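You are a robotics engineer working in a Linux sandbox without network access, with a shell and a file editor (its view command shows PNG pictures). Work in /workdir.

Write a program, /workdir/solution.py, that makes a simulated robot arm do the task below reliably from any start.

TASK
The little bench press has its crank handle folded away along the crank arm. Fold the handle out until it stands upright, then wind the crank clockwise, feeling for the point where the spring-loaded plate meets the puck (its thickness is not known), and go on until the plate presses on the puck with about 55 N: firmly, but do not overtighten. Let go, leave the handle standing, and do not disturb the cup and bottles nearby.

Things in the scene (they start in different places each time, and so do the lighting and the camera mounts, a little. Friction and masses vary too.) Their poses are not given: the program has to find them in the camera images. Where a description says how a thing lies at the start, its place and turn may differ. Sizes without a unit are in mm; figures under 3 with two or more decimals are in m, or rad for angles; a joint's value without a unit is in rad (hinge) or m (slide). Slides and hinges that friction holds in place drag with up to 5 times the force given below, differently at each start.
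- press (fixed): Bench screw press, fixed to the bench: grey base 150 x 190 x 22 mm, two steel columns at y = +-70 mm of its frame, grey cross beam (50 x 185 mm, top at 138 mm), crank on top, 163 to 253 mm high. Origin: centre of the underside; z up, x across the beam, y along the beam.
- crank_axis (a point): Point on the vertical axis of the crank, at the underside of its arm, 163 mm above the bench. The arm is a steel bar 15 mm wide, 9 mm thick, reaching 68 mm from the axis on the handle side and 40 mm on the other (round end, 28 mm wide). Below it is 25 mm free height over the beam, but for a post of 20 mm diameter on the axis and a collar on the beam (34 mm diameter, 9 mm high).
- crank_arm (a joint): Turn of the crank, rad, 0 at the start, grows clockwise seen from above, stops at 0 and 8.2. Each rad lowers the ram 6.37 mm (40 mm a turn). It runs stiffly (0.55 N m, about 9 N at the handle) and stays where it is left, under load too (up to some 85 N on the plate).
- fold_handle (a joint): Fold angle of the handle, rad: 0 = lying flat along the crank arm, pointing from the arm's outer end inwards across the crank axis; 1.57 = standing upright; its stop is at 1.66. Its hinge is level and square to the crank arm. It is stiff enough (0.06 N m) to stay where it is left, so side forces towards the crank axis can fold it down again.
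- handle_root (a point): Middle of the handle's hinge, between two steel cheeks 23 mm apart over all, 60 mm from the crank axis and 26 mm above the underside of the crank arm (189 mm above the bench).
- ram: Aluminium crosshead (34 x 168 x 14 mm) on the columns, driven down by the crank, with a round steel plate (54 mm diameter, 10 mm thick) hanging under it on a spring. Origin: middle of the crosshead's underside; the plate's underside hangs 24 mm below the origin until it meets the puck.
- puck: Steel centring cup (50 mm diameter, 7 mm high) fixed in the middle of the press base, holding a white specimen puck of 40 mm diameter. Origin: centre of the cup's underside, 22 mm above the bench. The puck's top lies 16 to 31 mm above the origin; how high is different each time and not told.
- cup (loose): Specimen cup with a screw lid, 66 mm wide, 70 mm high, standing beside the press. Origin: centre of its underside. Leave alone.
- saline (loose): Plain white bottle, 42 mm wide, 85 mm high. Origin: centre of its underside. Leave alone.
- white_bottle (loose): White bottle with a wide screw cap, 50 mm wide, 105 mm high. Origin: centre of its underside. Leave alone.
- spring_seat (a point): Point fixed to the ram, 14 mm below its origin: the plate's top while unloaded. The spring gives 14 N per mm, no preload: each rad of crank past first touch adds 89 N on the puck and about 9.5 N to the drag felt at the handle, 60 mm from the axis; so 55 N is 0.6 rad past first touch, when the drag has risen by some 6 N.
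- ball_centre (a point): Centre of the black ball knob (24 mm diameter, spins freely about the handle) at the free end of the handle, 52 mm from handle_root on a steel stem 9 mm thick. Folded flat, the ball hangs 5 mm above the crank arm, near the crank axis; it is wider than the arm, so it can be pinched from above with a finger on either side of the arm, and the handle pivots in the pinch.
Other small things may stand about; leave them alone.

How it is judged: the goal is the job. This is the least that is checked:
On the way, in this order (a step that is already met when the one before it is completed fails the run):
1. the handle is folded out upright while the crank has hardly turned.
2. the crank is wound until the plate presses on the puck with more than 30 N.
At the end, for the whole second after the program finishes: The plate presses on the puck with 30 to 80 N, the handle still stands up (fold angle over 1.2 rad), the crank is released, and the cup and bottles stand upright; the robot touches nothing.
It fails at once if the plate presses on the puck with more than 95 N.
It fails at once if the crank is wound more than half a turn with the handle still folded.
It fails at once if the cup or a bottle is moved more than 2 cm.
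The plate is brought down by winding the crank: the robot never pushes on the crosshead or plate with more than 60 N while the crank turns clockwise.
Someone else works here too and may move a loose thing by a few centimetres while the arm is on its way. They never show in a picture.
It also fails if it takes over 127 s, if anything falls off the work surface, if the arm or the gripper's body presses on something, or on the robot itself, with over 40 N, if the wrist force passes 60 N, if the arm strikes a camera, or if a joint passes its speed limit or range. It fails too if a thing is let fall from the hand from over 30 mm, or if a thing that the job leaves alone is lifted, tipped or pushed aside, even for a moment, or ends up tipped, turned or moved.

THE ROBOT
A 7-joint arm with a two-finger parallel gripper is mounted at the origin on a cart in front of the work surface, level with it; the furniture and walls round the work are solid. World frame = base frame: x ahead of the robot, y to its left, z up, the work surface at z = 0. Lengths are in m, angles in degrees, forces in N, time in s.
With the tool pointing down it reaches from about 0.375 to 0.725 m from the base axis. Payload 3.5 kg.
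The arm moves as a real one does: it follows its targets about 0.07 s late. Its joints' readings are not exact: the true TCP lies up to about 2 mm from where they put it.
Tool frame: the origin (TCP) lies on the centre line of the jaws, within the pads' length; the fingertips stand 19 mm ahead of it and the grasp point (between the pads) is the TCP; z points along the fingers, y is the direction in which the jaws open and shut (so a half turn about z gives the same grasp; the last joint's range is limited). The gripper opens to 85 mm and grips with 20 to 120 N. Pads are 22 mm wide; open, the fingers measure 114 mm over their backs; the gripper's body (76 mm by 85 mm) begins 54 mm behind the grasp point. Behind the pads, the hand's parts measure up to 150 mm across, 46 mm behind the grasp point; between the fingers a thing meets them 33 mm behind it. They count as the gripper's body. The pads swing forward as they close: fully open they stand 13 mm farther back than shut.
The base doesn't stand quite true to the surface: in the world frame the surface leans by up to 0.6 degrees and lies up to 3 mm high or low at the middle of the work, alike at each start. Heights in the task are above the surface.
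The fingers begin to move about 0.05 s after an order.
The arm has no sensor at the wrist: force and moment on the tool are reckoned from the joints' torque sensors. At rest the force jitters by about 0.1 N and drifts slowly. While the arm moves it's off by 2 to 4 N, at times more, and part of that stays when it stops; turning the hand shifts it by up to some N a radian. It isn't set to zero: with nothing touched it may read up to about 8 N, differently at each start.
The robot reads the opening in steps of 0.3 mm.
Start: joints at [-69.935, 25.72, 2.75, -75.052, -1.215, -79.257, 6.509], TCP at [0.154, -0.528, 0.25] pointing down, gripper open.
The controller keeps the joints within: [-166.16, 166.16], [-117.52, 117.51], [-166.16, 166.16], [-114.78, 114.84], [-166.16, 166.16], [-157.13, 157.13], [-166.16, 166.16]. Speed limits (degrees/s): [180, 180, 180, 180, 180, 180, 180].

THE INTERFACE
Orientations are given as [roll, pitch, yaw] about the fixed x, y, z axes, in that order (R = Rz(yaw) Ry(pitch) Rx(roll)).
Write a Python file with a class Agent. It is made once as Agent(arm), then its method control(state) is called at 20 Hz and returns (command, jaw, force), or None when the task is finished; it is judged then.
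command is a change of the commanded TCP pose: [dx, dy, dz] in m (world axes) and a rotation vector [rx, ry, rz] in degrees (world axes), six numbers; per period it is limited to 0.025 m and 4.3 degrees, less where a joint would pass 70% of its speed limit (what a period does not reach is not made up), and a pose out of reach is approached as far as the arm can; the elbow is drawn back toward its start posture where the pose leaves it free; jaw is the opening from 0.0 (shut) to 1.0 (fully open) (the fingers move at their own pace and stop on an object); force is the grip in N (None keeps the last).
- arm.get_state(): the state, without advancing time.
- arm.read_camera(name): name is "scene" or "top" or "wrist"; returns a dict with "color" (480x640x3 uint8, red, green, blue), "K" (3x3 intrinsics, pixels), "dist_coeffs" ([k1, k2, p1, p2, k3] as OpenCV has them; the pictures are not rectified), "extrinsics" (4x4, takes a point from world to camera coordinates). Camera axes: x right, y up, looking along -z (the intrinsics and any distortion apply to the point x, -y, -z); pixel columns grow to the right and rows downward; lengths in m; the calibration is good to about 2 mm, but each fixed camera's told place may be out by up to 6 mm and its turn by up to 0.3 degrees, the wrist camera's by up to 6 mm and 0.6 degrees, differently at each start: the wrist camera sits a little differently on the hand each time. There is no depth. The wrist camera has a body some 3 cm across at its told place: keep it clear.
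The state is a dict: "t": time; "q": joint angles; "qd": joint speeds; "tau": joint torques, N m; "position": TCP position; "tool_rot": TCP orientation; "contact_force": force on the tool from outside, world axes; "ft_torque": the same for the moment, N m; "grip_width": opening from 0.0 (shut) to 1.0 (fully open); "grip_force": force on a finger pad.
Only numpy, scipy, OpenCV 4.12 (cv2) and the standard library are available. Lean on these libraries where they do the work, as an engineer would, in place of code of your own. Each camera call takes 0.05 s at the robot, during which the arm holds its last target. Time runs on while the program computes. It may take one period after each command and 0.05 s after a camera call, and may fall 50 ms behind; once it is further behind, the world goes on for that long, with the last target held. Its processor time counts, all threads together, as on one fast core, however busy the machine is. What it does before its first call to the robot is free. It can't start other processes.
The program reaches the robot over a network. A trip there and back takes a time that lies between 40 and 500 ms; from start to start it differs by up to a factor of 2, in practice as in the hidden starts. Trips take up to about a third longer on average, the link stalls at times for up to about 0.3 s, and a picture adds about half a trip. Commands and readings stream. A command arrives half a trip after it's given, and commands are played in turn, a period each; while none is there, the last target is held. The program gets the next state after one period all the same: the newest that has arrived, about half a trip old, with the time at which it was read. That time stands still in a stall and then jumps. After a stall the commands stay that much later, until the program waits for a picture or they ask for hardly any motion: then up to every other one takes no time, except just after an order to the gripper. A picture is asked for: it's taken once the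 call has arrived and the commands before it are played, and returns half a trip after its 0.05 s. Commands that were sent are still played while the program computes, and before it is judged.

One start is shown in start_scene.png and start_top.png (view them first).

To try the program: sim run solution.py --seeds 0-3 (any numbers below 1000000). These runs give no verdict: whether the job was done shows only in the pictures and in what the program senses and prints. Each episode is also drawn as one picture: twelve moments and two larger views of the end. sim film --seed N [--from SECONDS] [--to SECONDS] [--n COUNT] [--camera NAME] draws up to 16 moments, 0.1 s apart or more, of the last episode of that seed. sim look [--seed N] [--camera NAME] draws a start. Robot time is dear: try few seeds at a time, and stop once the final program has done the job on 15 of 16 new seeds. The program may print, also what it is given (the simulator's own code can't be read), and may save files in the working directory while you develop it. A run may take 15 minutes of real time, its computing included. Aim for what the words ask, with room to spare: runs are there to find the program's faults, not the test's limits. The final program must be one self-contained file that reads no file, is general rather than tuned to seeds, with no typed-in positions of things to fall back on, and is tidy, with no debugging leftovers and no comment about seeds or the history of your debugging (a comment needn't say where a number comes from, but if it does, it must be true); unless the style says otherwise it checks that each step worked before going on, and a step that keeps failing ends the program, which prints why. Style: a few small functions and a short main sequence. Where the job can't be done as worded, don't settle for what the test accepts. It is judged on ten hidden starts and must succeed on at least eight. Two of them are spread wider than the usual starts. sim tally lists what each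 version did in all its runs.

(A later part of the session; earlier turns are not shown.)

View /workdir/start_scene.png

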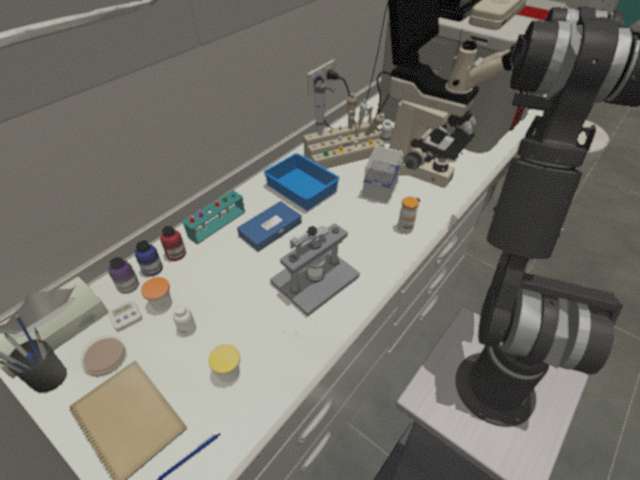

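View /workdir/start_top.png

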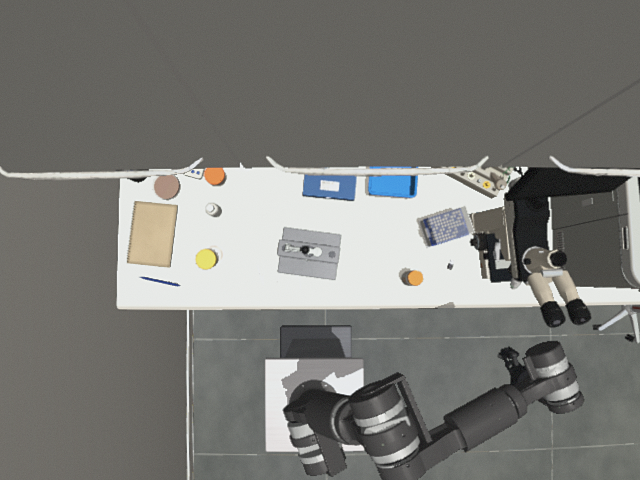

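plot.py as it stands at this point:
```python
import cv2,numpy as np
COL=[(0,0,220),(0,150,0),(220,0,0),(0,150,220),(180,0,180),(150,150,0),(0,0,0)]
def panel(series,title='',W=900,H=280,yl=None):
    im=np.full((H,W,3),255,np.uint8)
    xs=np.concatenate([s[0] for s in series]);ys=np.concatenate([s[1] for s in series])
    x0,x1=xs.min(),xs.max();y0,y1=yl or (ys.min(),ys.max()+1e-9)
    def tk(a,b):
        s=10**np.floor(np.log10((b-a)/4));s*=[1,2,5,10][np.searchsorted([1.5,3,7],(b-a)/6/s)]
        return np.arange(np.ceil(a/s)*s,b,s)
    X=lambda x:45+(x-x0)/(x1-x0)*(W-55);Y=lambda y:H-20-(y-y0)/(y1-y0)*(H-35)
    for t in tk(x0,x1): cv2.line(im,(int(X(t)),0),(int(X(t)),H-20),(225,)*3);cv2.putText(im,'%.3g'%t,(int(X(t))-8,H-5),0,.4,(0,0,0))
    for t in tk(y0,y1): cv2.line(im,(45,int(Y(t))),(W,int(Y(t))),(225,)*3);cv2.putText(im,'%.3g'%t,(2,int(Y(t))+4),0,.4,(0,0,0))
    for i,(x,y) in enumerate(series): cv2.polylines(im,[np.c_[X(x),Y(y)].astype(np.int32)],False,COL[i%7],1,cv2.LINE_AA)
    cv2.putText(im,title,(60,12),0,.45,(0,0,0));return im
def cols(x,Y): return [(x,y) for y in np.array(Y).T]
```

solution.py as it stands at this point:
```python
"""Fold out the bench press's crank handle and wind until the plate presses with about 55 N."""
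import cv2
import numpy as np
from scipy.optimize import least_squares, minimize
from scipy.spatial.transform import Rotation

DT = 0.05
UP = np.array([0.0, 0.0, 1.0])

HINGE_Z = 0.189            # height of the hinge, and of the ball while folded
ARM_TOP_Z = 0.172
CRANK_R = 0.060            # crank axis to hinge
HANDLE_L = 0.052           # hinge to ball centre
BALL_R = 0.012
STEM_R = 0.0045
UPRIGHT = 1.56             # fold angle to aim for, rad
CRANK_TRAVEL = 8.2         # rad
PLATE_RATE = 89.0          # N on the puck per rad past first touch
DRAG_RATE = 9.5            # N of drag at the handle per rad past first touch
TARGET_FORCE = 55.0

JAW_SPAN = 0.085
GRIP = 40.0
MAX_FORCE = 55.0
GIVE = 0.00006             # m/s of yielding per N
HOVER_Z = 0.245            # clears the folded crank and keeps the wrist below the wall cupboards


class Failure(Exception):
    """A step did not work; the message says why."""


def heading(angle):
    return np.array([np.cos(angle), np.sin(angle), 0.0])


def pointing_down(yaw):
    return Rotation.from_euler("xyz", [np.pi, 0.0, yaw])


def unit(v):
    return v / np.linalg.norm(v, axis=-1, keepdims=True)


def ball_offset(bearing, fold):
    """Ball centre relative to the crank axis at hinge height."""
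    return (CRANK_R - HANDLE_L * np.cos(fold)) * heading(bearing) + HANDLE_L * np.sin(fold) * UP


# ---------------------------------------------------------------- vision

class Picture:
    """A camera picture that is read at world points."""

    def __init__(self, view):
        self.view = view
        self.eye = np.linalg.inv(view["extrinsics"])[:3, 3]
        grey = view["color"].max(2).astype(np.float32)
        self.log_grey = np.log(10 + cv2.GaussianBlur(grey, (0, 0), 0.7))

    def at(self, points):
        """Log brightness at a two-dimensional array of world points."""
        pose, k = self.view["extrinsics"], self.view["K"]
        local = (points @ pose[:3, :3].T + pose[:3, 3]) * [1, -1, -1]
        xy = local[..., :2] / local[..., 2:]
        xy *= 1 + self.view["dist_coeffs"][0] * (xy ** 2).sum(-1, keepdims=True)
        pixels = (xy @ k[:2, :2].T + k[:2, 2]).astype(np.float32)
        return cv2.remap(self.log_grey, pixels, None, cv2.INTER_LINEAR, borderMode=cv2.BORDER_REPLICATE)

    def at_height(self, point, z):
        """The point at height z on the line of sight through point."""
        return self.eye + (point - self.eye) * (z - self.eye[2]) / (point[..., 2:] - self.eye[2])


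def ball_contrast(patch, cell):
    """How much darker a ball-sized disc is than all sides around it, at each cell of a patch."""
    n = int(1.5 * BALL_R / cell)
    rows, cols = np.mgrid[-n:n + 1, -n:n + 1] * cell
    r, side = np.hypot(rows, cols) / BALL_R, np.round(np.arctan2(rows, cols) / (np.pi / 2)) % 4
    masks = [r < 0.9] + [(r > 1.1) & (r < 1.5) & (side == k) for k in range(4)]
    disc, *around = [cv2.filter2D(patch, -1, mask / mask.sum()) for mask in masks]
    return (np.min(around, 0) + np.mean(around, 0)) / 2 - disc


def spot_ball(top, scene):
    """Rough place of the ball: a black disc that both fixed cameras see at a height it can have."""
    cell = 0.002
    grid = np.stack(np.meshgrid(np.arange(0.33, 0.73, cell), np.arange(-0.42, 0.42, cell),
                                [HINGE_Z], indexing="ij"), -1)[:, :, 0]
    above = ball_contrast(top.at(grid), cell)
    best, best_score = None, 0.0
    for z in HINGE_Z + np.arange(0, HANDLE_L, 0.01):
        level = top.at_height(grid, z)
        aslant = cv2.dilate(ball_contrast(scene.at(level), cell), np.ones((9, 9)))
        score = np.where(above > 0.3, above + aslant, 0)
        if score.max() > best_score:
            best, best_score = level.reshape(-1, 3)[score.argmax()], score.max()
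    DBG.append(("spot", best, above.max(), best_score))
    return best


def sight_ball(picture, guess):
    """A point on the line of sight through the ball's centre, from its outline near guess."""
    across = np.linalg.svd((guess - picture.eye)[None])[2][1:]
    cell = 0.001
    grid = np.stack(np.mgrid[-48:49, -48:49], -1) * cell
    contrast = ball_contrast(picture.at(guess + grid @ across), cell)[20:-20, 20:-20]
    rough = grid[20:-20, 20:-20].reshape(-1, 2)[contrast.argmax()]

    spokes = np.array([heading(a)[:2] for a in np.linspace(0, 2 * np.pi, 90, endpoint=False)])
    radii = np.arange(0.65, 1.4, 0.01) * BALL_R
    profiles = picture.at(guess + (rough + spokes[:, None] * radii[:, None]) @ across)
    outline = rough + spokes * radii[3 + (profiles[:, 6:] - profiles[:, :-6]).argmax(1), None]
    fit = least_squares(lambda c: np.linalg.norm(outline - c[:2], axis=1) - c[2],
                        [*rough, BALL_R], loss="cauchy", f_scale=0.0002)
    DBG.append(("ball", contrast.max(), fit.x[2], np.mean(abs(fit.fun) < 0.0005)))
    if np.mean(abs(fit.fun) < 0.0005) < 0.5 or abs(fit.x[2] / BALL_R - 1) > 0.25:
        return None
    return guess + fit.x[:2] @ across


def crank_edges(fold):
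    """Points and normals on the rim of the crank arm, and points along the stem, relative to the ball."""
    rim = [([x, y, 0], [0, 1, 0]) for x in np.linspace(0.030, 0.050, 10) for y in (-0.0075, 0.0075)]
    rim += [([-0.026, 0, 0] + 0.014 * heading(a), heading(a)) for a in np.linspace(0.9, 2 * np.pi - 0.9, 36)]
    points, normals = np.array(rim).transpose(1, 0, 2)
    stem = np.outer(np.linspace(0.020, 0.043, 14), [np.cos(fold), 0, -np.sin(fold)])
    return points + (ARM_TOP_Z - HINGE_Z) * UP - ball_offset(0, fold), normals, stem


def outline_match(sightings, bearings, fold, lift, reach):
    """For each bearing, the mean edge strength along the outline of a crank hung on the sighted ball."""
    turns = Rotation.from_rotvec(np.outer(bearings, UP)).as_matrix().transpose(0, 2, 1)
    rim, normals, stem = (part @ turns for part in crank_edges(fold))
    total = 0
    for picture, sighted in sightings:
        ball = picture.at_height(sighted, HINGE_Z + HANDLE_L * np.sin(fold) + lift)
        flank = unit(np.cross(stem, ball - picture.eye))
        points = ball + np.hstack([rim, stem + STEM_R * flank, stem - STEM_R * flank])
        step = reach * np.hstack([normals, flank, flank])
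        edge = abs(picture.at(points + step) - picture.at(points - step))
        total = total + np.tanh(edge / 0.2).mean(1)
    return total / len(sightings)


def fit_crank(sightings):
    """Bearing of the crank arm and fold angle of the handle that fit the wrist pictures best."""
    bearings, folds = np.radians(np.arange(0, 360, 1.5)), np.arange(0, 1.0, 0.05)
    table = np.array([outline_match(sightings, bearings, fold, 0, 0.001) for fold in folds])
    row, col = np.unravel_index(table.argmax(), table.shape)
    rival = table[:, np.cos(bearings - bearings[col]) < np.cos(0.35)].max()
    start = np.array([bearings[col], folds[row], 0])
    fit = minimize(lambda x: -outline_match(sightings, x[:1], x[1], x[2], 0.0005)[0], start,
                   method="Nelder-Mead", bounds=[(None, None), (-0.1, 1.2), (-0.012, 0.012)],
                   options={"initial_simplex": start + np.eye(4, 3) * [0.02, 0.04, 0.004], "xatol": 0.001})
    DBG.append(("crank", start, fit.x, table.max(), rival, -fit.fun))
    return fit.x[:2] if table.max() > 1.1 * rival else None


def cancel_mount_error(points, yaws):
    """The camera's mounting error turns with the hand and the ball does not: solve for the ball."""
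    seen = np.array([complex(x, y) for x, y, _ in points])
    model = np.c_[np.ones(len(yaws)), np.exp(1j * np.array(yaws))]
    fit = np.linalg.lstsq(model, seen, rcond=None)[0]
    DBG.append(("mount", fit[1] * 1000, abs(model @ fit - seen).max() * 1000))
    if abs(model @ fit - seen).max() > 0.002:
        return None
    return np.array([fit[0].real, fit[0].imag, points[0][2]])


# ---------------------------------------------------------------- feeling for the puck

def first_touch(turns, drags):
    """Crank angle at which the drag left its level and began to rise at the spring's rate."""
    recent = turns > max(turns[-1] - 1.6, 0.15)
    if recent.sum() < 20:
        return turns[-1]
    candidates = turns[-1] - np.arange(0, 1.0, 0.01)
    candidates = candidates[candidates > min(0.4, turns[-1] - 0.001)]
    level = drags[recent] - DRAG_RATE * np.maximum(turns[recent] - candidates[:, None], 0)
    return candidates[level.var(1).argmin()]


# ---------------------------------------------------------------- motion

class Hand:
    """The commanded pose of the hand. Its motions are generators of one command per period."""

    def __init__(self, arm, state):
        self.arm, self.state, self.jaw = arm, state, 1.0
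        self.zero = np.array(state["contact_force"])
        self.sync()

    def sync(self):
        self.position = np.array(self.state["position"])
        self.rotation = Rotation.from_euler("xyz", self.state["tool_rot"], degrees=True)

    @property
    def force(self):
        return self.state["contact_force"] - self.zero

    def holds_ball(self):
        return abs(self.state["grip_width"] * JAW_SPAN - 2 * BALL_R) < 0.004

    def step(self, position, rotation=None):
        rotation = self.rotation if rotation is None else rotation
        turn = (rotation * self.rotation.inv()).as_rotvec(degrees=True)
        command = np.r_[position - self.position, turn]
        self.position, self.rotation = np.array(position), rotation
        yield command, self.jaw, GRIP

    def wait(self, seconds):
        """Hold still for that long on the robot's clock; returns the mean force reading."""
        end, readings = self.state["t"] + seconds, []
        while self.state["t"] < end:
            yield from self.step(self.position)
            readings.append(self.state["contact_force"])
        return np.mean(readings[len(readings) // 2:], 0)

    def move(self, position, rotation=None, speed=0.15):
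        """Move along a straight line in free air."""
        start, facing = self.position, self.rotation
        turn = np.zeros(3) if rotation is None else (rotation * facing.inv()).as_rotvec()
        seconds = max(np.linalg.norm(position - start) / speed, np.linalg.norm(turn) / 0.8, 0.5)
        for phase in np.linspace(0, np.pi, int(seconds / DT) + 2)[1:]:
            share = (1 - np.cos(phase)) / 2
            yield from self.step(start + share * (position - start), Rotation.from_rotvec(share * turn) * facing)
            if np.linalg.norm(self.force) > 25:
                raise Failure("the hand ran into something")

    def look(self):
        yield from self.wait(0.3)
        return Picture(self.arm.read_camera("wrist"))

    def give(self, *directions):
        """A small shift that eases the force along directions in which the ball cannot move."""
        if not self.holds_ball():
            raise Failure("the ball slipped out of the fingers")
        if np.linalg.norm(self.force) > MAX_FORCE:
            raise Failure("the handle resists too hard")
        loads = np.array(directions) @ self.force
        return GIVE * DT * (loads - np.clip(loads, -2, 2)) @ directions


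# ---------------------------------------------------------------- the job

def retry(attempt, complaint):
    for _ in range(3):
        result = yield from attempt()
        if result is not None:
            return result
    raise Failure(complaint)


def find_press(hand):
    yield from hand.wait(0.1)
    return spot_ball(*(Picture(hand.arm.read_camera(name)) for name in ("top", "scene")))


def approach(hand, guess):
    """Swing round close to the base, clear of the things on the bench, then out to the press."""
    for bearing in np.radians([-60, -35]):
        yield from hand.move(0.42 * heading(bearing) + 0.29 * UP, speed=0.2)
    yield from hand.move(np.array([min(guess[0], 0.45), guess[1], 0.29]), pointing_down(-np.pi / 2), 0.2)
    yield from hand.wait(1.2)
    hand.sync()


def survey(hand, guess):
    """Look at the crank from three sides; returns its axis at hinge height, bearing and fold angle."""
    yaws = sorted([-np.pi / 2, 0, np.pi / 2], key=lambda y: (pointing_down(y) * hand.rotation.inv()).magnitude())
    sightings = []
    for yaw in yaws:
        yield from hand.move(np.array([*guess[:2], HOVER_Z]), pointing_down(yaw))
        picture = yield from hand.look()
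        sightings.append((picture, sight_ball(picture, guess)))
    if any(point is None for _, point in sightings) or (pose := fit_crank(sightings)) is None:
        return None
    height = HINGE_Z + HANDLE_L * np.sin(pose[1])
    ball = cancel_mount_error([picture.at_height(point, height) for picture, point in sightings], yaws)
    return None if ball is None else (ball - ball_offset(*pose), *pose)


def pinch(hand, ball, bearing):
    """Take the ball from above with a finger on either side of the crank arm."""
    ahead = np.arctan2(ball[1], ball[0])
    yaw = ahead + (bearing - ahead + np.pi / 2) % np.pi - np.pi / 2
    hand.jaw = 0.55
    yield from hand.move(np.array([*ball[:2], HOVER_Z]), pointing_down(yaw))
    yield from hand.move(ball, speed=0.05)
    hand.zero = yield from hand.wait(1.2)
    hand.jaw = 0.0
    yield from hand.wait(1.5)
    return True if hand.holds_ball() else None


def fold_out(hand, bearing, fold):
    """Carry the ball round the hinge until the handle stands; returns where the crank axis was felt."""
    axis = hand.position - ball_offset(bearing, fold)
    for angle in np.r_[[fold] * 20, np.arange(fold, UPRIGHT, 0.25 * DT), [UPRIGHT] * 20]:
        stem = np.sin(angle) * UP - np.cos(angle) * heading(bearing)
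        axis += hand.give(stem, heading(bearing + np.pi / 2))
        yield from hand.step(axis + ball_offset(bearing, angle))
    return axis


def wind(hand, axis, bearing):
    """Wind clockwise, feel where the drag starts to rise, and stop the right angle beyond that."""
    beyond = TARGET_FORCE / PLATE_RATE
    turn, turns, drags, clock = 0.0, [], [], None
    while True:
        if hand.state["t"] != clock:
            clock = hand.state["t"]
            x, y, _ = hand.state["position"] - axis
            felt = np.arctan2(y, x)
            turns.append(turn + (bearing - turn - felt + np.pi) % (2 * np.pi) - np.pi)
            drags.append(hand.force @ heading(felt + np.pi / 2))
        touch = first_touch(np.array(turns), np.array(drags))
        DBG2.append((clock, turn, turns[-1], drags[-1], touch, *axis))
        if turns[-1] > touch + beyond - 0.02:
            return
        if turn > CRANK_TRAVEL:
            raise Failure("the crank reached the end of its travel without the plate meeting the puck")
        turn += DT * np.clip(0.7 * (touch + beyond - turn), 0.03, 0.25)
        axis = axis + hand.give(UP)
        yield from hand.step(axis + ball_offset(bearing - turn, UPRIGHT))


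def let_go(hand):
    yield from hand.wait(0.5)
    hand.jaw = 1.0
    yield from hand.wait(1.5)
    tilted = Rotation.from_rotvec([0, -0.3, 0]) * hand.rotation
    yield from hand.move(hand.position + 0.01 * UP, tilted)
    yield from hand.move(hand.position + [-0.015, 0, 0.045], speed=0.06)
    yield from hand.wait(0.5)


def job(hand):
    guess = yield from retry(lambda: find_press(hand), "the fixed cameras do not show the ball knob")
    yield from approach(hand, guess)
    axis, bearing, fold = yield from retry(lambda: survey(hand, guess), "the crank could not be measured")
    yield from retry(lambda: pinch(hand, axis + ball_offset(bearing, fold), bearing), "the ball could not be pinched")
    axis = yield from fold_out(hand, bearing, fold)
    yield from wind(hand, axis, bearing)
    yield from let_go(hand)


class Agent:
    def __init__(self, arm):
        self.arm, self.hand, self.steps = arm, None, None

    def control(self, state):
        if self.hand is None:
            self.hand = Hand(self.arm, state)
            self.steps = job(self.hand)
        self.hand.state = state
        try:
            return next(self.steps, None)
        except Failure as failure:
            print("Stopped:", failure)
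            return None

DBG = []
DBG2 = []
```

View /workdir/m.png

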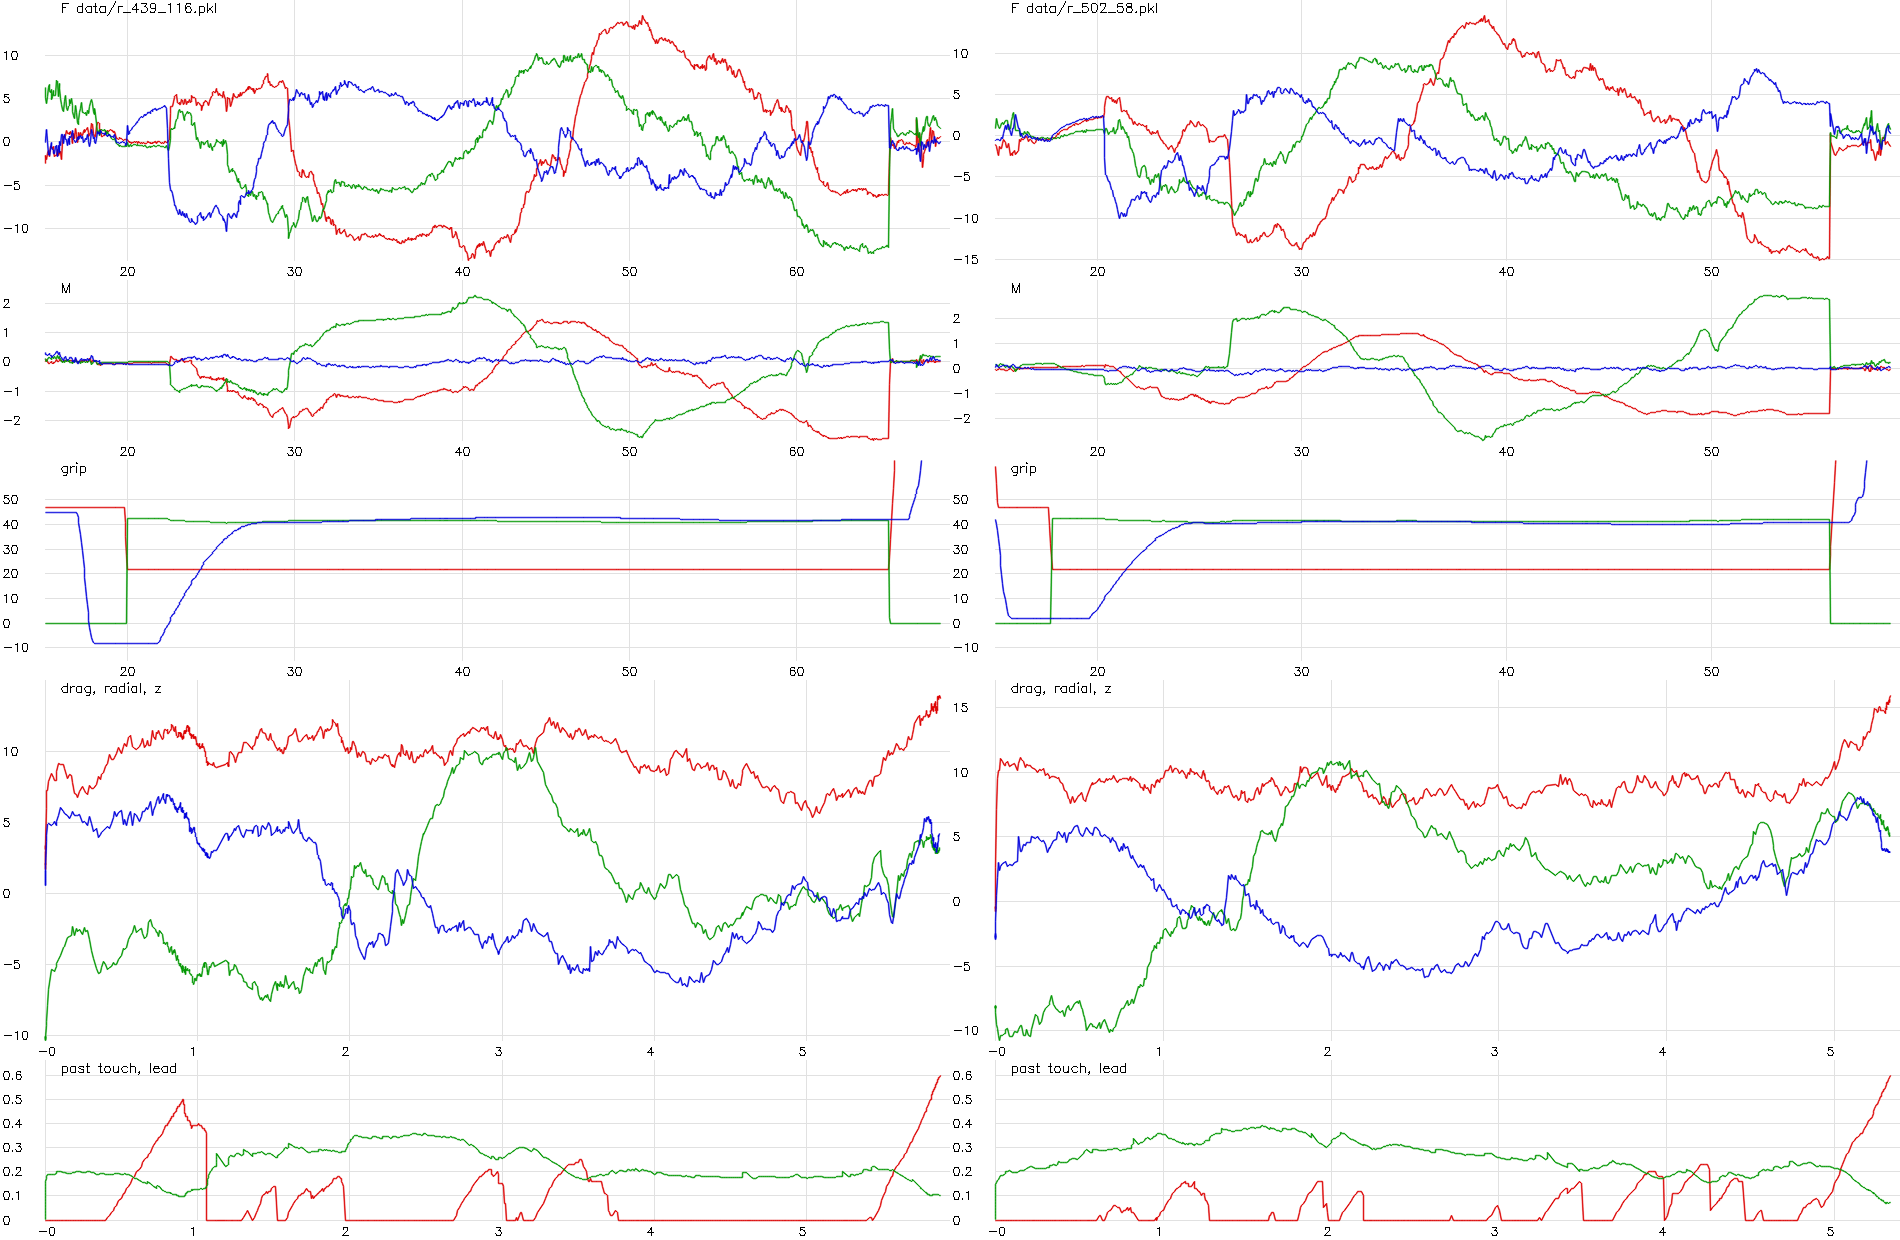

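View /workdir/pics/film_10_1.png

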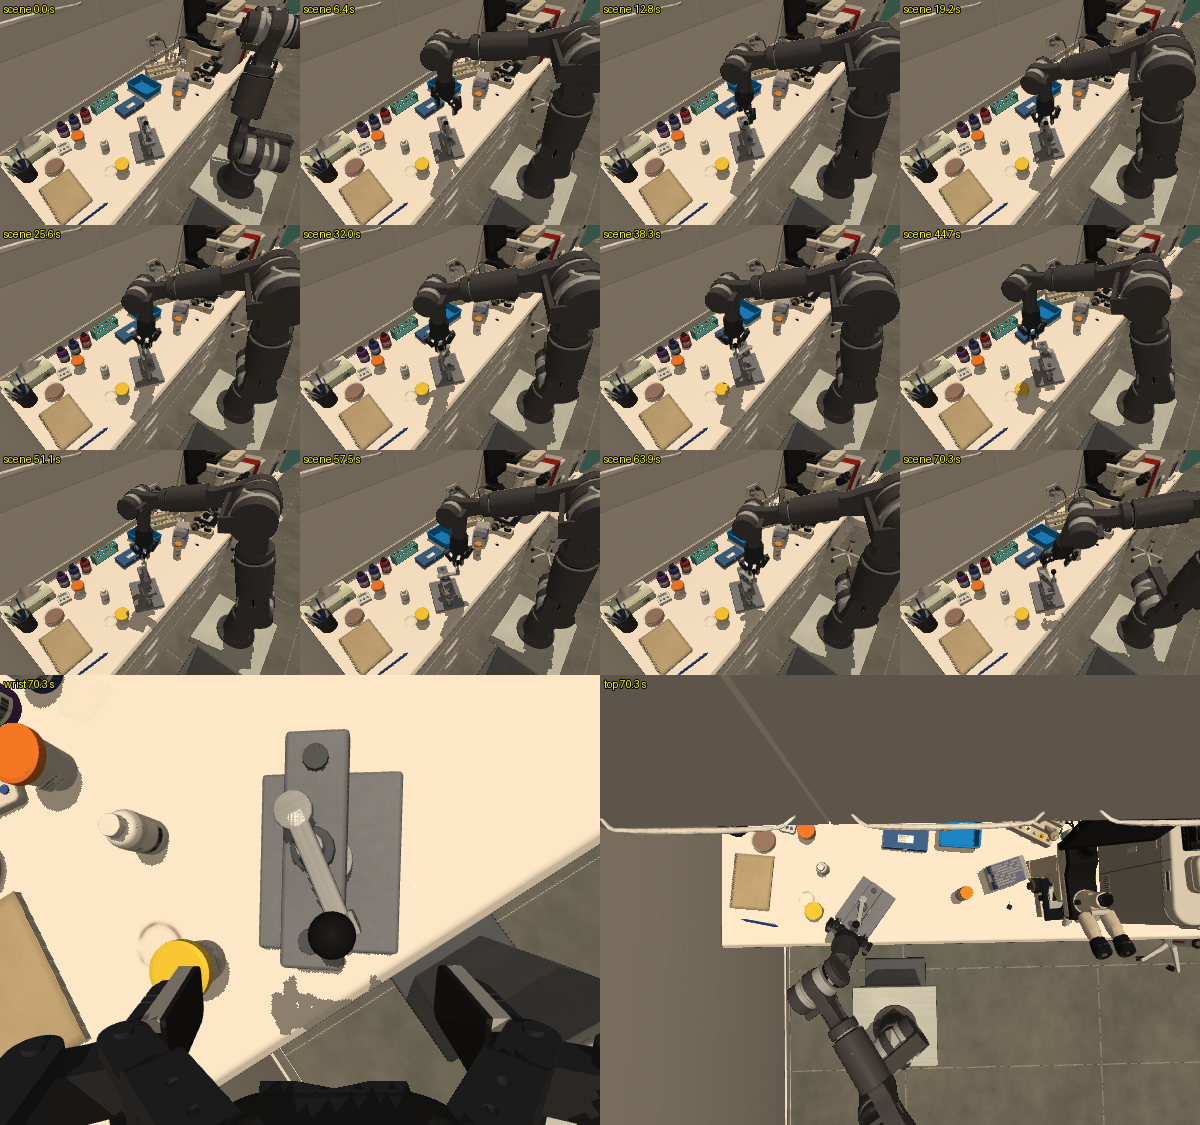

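```bash
cd /workdir; cat > an3.py <<'E'
from plot import *
import pickle,sys
np.set_printoptions(precision=3,suppress=True,linewidth=200)
C=[]
for f in sys.argv[1:]:
    log,pics,D,W=pickle.load(open(f,'rb'));W=np.array(W);w=1900//len(sys.argv[1:])
    Lw=[l for l in log if l['tag']=='wind'][:len(W)];W=W[:len(Lw)];g=lambda k:np.array([l[k] for l in Lw])
    i=[k for k,l in enumerate(log) if l['grip_force']>5][0];M0=np.mean([l['ft_torque'] for l in log[i-12:i-4]],0)
    F=g('contact_force')-g('zero');M=g('ft_torque')-M0
    r=g('position')-W[:,5:8];rad=np.hypot(r[:,0],r[:,1]);r[:,2]=0;r/=rad[:,None];tn=np.c_[-r[:,1],r[:,0],0*rad]
    A=np.linalg.lstsq(np.c_[F,rad*0+1],M,rcond=None)[0];print(A.T)
    Fm=np.c_[-M[:,1],M[:,0],0*rad]/.17
    a=W[:,2]
    C.append(np.vstack([panel([(a,(F*tn).sum(1)),(a,(Fm*tn).sum(1))],'drag F, M '+f,w,380),panel([(a,(F*r).sum(1)),(a,(Fm*r).sum(1)),(a,F[:,2])],'radial F, M, z',w),panel(cols(a,np.c_[F[:,:2]-Fm[:,:2],M[:,2]*10]),'F-Fm, Mz*10',w),panel([(a,(rad-rad.mean())*1000),(a,(g('position')[:,2]-g('position')[0,2])*1000)],'r,z',w,200)]))
cv2.imwrite('m.png',np.hstack(C))
E
python3 an3.py data/r_439_116.pkl data/r_502_58.pkl
```

View /workdir/m.png

```text
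[[ 0.004  0.181  0.037 -0.461]
 [-0.175 -0.018 -0.056 -0.008]
 [ 0.005  0.002 -0.005  0.081]]
[[-0.014  0.172 -0.037 -0.242]
 [-0.17  -0.021  0.044 -0.132]
 [ 0.007  0.002  0.014  0.027]]
```

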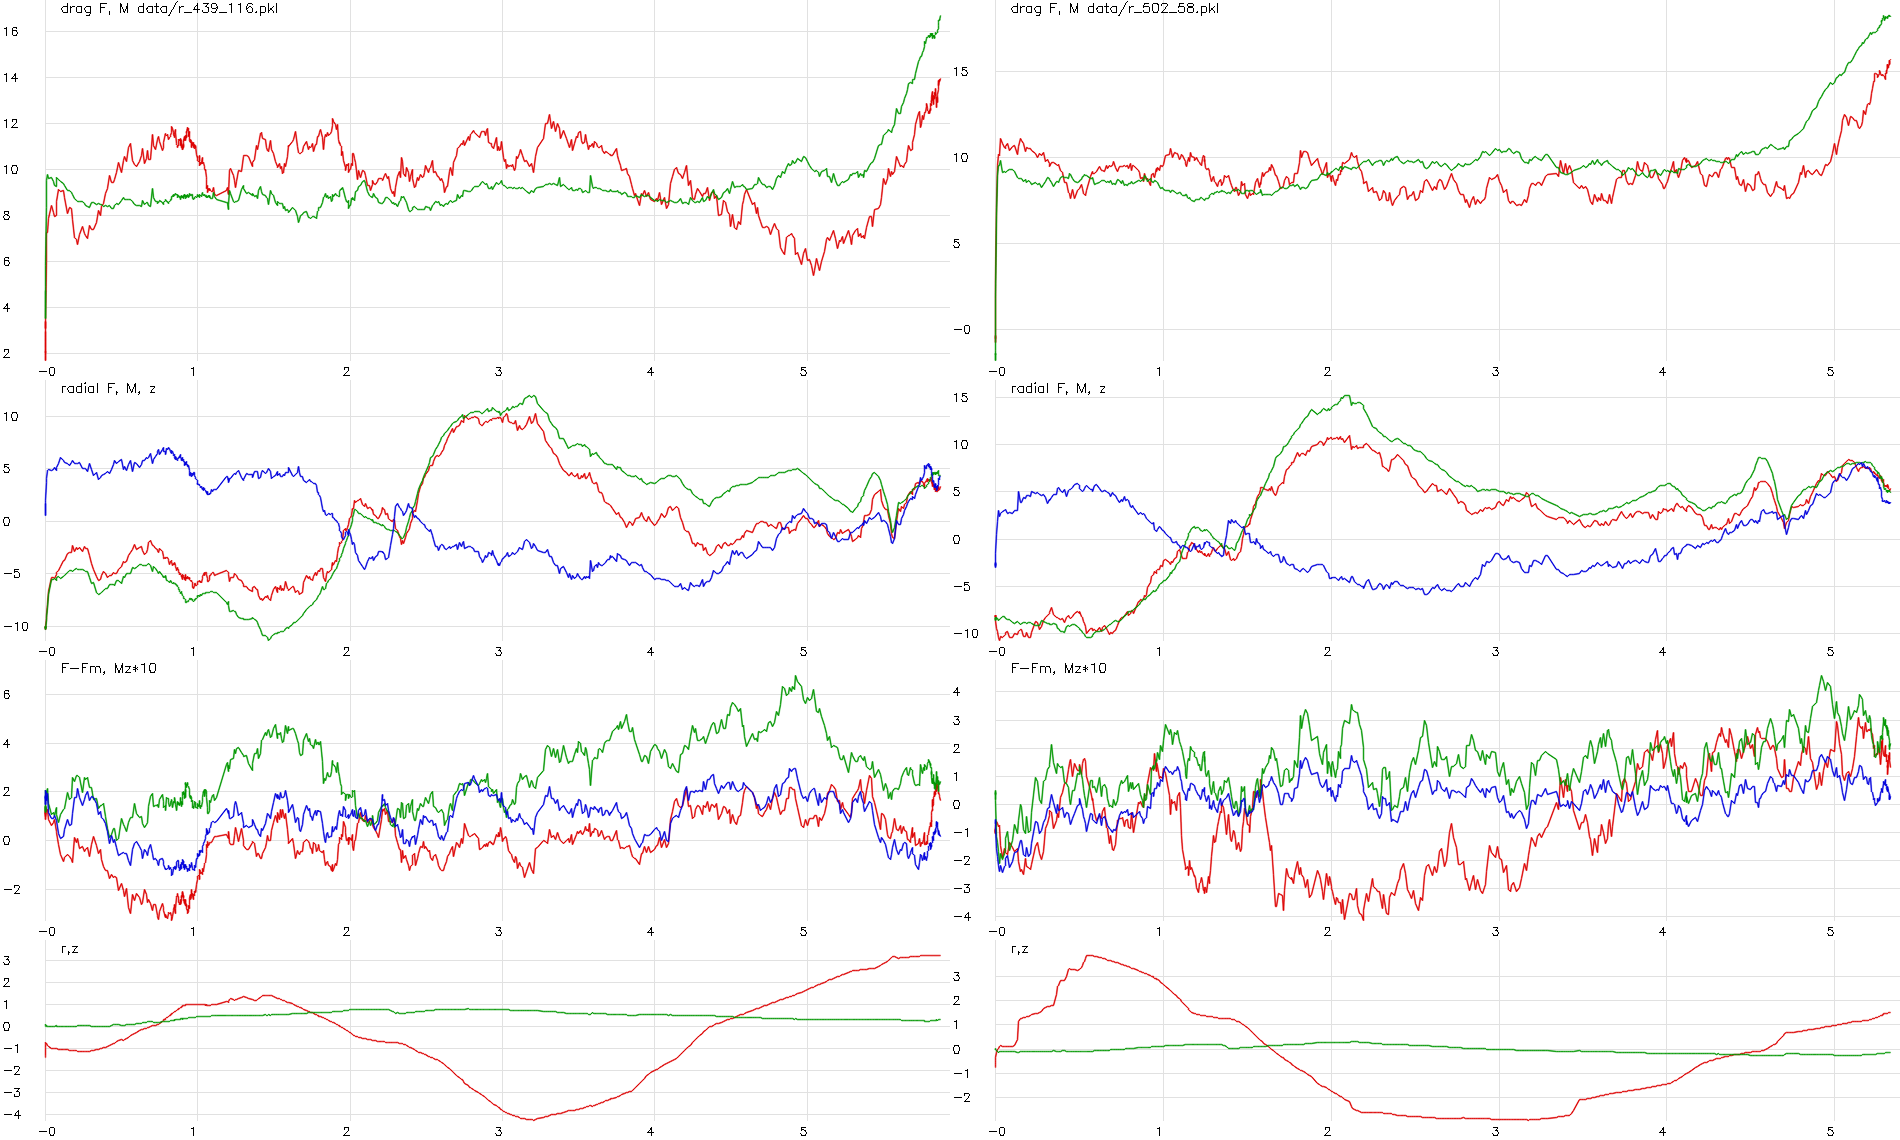

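```bash
cd /workdir; cat > an4.py <<'E'
from plot import *
import pickle,sys
np.set_printoptions(precision=4,suppress=True,linewidth=200)
C=[]
for f in sys.argv[1:]:
    d=pickle.load(open(f,'rb'));log=d[2] if 'q_' in f else d[0];w=1900//len(sys.argv[1:])
    g=lambda k:np.array([l[k] for l in log]);t=g('t');n=np.arange(len(t))*.05;p=g('position');c=g('cmd');m=t>15
    print(c[-1]-p[-1])
    P=[panel([(n,t-n)],'t - n*dt',w,200)]
    for k in range(3): P.append(panel([(n[m],c[m,k]*1000),(n[m],p[m,k]*1000)],'xyz'[k],w,300))
    P.append(panel(cols(n[m],np.c_[g('tool_rot')[m,0]%360-180,g('tool_rot')[m,1]].clip(-2,2)),'rot',w,200))
    C.append(np.vstack(P))
cv2.imwrite('m.png',np.hstack(C))
E
python3 an4.py data/r_439_116.pkl data/r_502_58.pkl data/q_502_58.pkl
```

View /workdir/m.png

```text
[ 0.0003 -0.001  -0.    ]
[ 0.0001 -0.0005  0.0002]
[ 0.003   0.0016 -0.0012]
```

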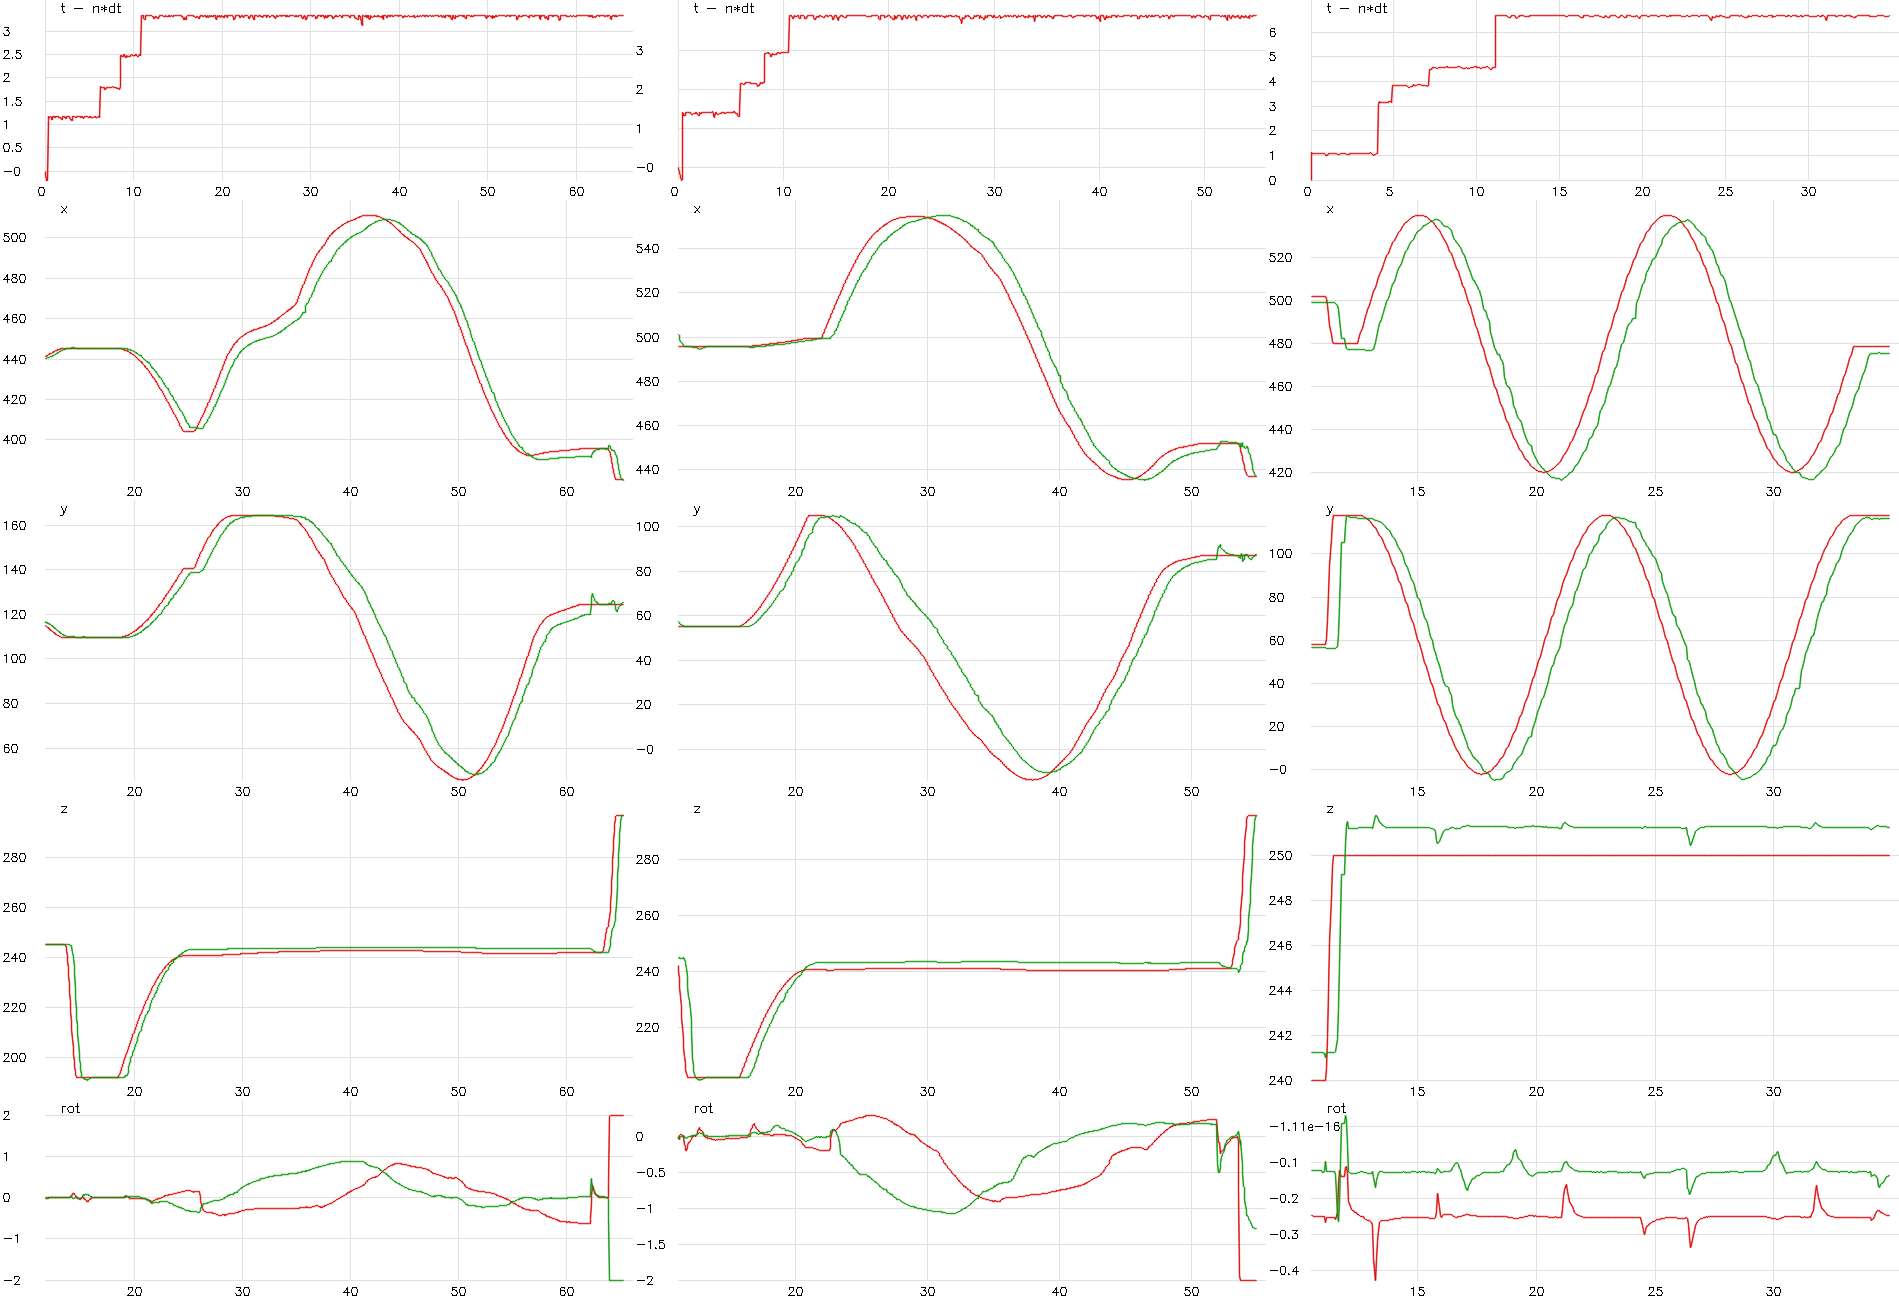

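```bash
cd /workdir; python3 - <<'E'
s=open('solution.py').read()
a=s.index('# ---------------------------------------------------------------- feeling')
s=s[:a]+'''# ---------------------------------------------------------------- feeling for the puck

def first_touch(turns, drags):
    """Crank angle at which the drag left its level and began to rise like the spring's."""
    turns, drags = np.array(turns), np.array(drags)
    if turns[-1] < 0.5:
        return turns[-1]
    recent = turns > max(turns[-1] - 1.3, 0.15)
    candidates = np.arange(turns[-1], max(turns[-1] - 1.0, 0.4), -0.01)
    ramps = np.maximum(turns[recent] - candidates[:, None], 0)
    rates = DRAG_RATE * np.linspace(0.9, 1.4, 6)
    misfit = (drags[recent] - rates[:, None, None] * ramps).var(2).min(0)
    return candidates[misfit.argmin()]


# ---------------------------------------------------------------- motion

class Hand:
    """The commanded pose of the hand. Its motions are generators of one command per period."""

    def __init__(self, arm, state):
        self.arm, self.state = arm, state
        self.jaw, self.yaw, self.tilt = 1.0, np.radians(state["tool_rot"][2]), 0.0
        self.zero = np.r_[state["contact_force"], state["ft_torque"]]
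        self.sync()

    def sync(self):
        """Take the pose read at rest as the commanded one."""
        self.target = np.array(self.state["position"])
        self.rotation = Rotation.from_euler("xyz", self.state["tool_rot"], degrees=True)

    def force(self):
        return self.state["contact_force"] - self.zero[:3]

    def ball_force(self):
        """Force on the pinched ball; sideways it comes from the moment, which is far less noisy."""
        moment = self.state["ft_torque"] - self.zero[3:]
        return np.cross(UP, moment) / WRIST_LEVER + self.force() * UP

    def holds_ball(self):
        return abs(self.state["grip_width"] * JAW_SPAN - 2 * BALL_R) < 0.005

    def step(self, target):
        rotation = Rotation.from_euler("xzy", [np.pi, self.yaw, -self.tilt])
        command = np.r_[target - self.target, (rotation * self.rotation.inv()).as_rotvec(degrees=True)]
        self.target, self.rotation = np.array(target), rotation
        yield command, self.jaw, GRIP

    def wait(self, seconds):
        """Hold still for that long on the robot's clock; returns the last force and moment readings."""
        end, readings = self.state["t"] + seconds, []
        while self.state["t"] < end:
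            yield from self.step(self.target)
            readings.append(np.r_[self.state["contact_force"], self.state["ft_torque"]])
        return np.mean(readings[-6:], 0)

    def move(self, target, yaw=None, tilt=0.0, speed=0.15):
        """Move along a straight line; tilt leans the wrist back towards the robot."""
        start = np.r_[self.target, self.yaw, self.tilt]
        change = np.r_[target, self.yaw if yaw is None else yaw, tilt] - start
        seconds = max(np.linalg.norm(change[:3]) / speed, abs(change[3]) / 0.8, abs(change[4]) / 0.3, 0.5)
        for phase in np.linspace(0, np.pi, int(seconds / DT) + 2)[1:]:
            *point, self.yaw, self.tilt = start + change * (1 - np.cos(phase)) / 2
            yield from self.step(np.array(point))
            if self.jaw > 0 and np.linalg.norm(self.force()) > 25:
                raise Failure("the hand ran into something")

    def look(self):
        yield from self.wait(0.3)
        return Picture(self.arm.read_camera("wrist"))

    def give(self, *directions):
        """One period's shift that eases the force along directions in which the ball is not to move."""
        if not self.holds_ball():
            raise Failure("the ball slipped out of the fingers")
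        if np.linalg.norm(self.force()) > MAX_FORCE:
            raise Failure("the handle resists too hard")
        loads = np.array(directions) @ self.ball_force()
        return GIVE * DT * (loads - np.clip(loads, -2, 2)) @ directions


# ---------------------------------------------------------------- the job

def retry(attempt, complaint):
    for _ in range(3):
        result = yield from attempt()
        if result is not None:
            return result
    raise Failure(complaint)


def find_press(hand):
    yield from hand.wait(0.1)
    return spot_ball(*(Picture(hand.arm.read_camera(name)) for name in ("top", "scene")))


def approach(hand, guess):
    """Swing round close to the base, clear of the things on the bench, and stop short of the cupboards."""
    for bearing in np.radians([-60, -35]):
        yield from hand.move(0.42 * heading(bearing) + TRAVEL_Z * UP, speed=0.2)
    yield from hand.move([min(guess[0], TALL_REACH), guess[1], TRAVEL_Z], -np.pi / 2, speed=0.2)
    yield from hand.wait(1.6)
    hand.sync()


def survey(hand, guess):
    """Look at the crank from three sides; returns its axis at hinge height, bearing and fold angle."""
    yaws, sightings = np.radians([-90, 0, 90]), []
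    for yaw in yaws:
        yield from hand.move([*guess[:2], HOVER_Z], yaw)
        picture = yield from hand.look()
        sightings.append((picture, sight_ball(picture, guess)))
    if any(point is None for _, point in sightings) or (pose := fit_crank(sightings)) is None:
        return None
    height = HINGE_Z + HANDLE_L * np.sin(pose[1])
    ball = cancel_mount_error([picture.at_height(point, height) for picture, point in sightings], yaws)
    return None if ball is None else (ball - ball_offset(*pose), *pose)


def take_handle(hand, guess):
    """Measure the crank and pinch the ball from above, with a finger on either side of the arm."""
    crank = yield from survey(hand, guess)
    if crank is None:
        return None
    axis, bearing, fold = crank
    ball = axis + ball_offset(bearing, fold)
    lowest_yaw = np.arctan2(ball[1], ball[0]) - np.radians(60)
    yield from hand.move([*ball[:2], HOVER_Z], lowest_yaw + (bearing - lowest_yaw) % np.pi)
    hand.jaw = 0.55
    yield from hand.move(ball, speed=0.04)
    hand.zero = yield from hand.wait(1.5)
    hand.jaw = 0.0
    yield from hand.wait(1.8)
    if hand.holds_ball():
        return crank
    hand.jaw = 1.0
    yield from hand.wait(1.0)
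    yield from hand.move([*ball[:2], HOVER_Z], speed=0.04)
    return None


def check_upright(hand, axis):
    radius = np.linalg.norm((hand.state["position"] - axis)[:2])
    if radius < CRANK_R - HANDLE_L * np.cos(LEAST_UPRIGHT):
        raise Failure("the handle is not standing upright")


def fold_out(hand, axis, bearing, fold):
    """Carry the ball round the hinge until the handle stands."""
    slack = np.zeros(3)
    for angle in np.r_[np.arange(fold, UPRIGHT, 0.25 * DT), np.full(25, UPRIGHT)]:
        stem = np.sin(angle) * UP - np.cos(angle) * heading(bearing)
        slack += hand.give(stem, heading(bearing + np.pi / 2))
        yield from hand.step(axis + ball_offset(bearing, angle) + slack)
    check_upright(hand, axis)


def wind(hand, axis, bearing):
    """Wind clockwise, feel where the drag starts to rise, and stop the right angle beyond that.

    The arm is springy and its readings are late, so the crank's turn is taken from the position
    read, not from the one commanded, and the pace drops as the end comes near.
    """
    slack = hand.target - axis - ball_offset(bearing, UPRIGHT)
    commanded, turns, drags = 0.0, [0.0], [0.0]
    while True:
        x, y, _ = hand.state["position"] - axis
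        outward = np.arctan2(y, x)
        turn = turns[-1] + (bearing - turns[-1] - outward + np.pi) % (2 * np.pi) - np.pi
        if turn > turns[-1] + 0.005:
            turns.append(turn)
            drags.append(hand.ball_force() @ heading(outward + np.pi / 2))
        touch = first_touch(turns, drags)
        remaining = touch + TARGET_FORCE / PLATE_RATE - turn
        DBG2.append((hand.state["t"], commanded, turn, drags[-1], touch, *axis, *slack))
        if remaining < 0.025:
            print(f"Plate met the puck after {touch:.2f} rad; wound {turn - touch:.2f} rad further.")
            return
        if turn > CRANK_TRAVEL - 0.03 or commanded > turn + 0.8:
            raise Failure("the crank will turn no further, and the plate is not yet pressing firmly")
        check_upright(hand, axis)
        commanded += DT * np.clip(0.5 * remaining, 0.05, 0.25)
        slack += hand.give(UP, heading(outward))
        yield from hand.step(axis + ball_offset(bearing - commanded, UPRIGHT) + slack)


def let_go(hand):
    """Ease the arm's strain, open, rise clear, and see that the ball stayed where it was left."""
    yield from hand.move(hand.target + 0.6 * (hand.state["position"] - hand.target))
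    yield from hand.wait(0.8)
    ball = np.array(hand.state["position"])
    hand.jaw = 1.0
    yield from hand.wait(1.5)
    if hand.state["grip_width"] < 0.9:
        raise Failure("the fingers did not open")
    tilt = np.clip((ball[0] - TALL_REACH) / 0.3, 0, 0.45)
    yield from hand.move(ball, tilt=tilt)
    yield from hand.move(ball + 0.05 * UP, tilt=tilt, speed=0.05)
    seen = sight_ball((yield from hand.look()), ball)
    DBG.append(("left", None if seen is None else (seen - ball) * 1000))
    if seen is None or np.linalg.norm(seen - ball) > 0.015:
        raise Failure("the ball is not seen where it was left")


def job(hand):
    try:
        guess = yield from retry(lambda: find_press(hand), "the fixed cameras do not show the ball knob")
        yield from approach(hand, guess)
        axis, bearing, fold = yield from retry(lambda: take_handle(hand, guess),
                                               "the handle could not be measured and pinched")
        yield from fold_out(hand, axis, bearing, fold)
        yield from wind(hand, axis, bearing)
        yield from let_go(hand)
    except Failure as failure:
        print("Stopped:", failure)
        hand.jaw = 1.0
        yield from hand.wait(1.5)


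class Agent:
    def __init__(self, arm):
        self.arm, self.hand, self.steps = arm, None, None

    def control(self, state):
        if self.hand is None:
            self.hand = Hand(self.arm, state)
            self.steps = job(self.hand)
        self.hand.state = state
        return next(self.steps, None)

DBG = []
DBG2 = []
'''
a=s.index('UPRIGHT = 1.56');b=s.index('class Failure')
s=s[:a]+'''UPRIGHT = 1.57             # fold angle to aim for, rad
LEAST_UPRIGHT = 1.25       # least fold angle to go on with, rad
CRANK_TRAVEL = 8.2         # rad
PLATE_RATE = 89.0          # N on the puck per rad past first touch
DRAG_RATE = 9.5            # N of drag at the handle per rad past first touch
TARGET_FORCE = 55.0

JAW_SPAN = 0.085
GRIP = 40.0
WRIST_LEVER = 0.175        # moment read per N of side force on the ball
MAX_FORCE = 52.0
GIVE = 0.00012             # m/s of yielding per N
TRAVEL_Z = 0.29            # TCP height that clears the press
HOVER_Z = 0.245            # TCP height at which the wrist still fits under the wall cupboards
TALL_REACH = 0.48          # the wrist may rise higher than that up to this x


'''+s[b:]
a=s.index('def pointing_down');b=s.index('def unit')
s=s[:a]+s[b:]
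open('solution.py','w').write(s)
w=open('wrap.txt').read()
w=w.replace('''        return
        yield
''','''        print('job done at',h.state['t'])
        if h.state['t']>100: return
        b=np.degrees(b)%360
        d=np.radians(b-50 if b>100 else b+50);D=heading(d)
        yield from h.move([min(h.target[0],.48),h.target[1],.30],tilt=0)
        yield from h.move(np.r_[min(axis[0]+.13*D[0],.48),axis[1]+.13*D[1],.30],d)
        p0=h.target;p1=np.r_[axis[:2]+.135*D[:2],.175];R0=h.rotation;w=np.cross(UP,D)*np.radians(47)
        for ph in np.linspace(0,np.pi,70):
            a=(1-np.cos(ph))/2;R=Rotation.from_rotvec(a*w)*R0;p=p0+(p1-p0)*[a,a,a**3]
            yield np.r_[p-h.target,(R*h.rotation.inv()).as_rotvec(degrees=True)],1.,40
            h.target,h.rotation=p,R
        for _ in range(10): yield np.zeros(6),1.,40
        s.arm.read_camera('wrist')
''').replace("zero=s.hand.zero","zero=s.hand.zero[:3],zm=s.hand.zero[3:]")
open('wrap.txt','w').write(w)
E
cat solution.py wrap.txt > dev.py; sim run dev.py --seeds 1-4
```

```text
seed 1: stopped at 0.00 s: the program stopped with an error, or used up its computing time (0.0 s)
  peaks (forces smoothed over 0.04 s; joint_speed as a share of its limit): {'wrist_N': 0.0, 'joint_speed': 0.0}
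  printed:
    Traceback (most recent call last):
      File "/workdir/dev.py", line 435, in control
        s.log.append(dict(st,cmd=s.hand.position.copy(),tag=name,zero=s.hand.zero[:3],zm=s.hand.zero[3:]))
                                 ^^^^^^^^^^^^^^^
    AttributeError: 'Hand' object has no attribute 'position'. Did you mean: 'rotation'?
seed 2: stopped at 0.00 s: the program stopped with an error, or used up its computing time (0.0 s)
  peaks (forces smoothed over 0.04 s; joint_speed as a share of its limit): {'wrist_N': 0.0, 'joint_speed': 0.0}
  printed:
    Traceback (most recent call last):
      File "/workdir/dev.py", line 435, in control
        s.log.append(dict(st,cmd=s.hand.position.copy(),tag=name,zero=s.hand.zero[:3],zm=s.hand.zero[3:]))
                                 ^^^^^^^^^^^^^^^
    AttributeError: 'Hand' object has no attribute 'position'. Did you mean: 'rotation'?
seed 3: stopped at 0.00 s: the program stopped with an error, or used up its computing time (0.0 s)
  peaks (forces smoothed over 0.04 s; joint_speed as a share of its limit): {'wrist_N': 0.0, 'joint_speed': 0.0}
  printed:
    Traceback (most recent call last):
      File "/workdir/dev.py", line 435, in control
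        s.log.append(dict(st,cmd=s.hand.position.copy(),tag=name,zero=s.hand.zero[:3],zm=s.hand.zero[3:]))
                                 ^^^^^^^^^^^^^^^
    AttributeError: 'Hand' object has no attribute 'position'. Did you mean: 'rotation'?
seed 4: stopped at 0.00 s: the program stopped with an error, or used up its computing time (0.0 s)
  peaks (forces smoothed over 0.04 s; joint_speed as a share of its limit): {'wrist_N': 0.0, 'joint_speed': 0.0}
  printed:
    Traceback (most recent call last):
      File "/workdir/dev.py", line 435, in control
        s.log.append(dict(st,cmd=s.hand.position.copy(),tag=name,zero=s.hand.zero[:3],zm=s.hand.zero[3:]))
                                 ^^^^^^^^^^^^^^^
    AttributeError: 'Hand' object has no attribute 'position'. Did you mean: 'rotation'?
4 run
```

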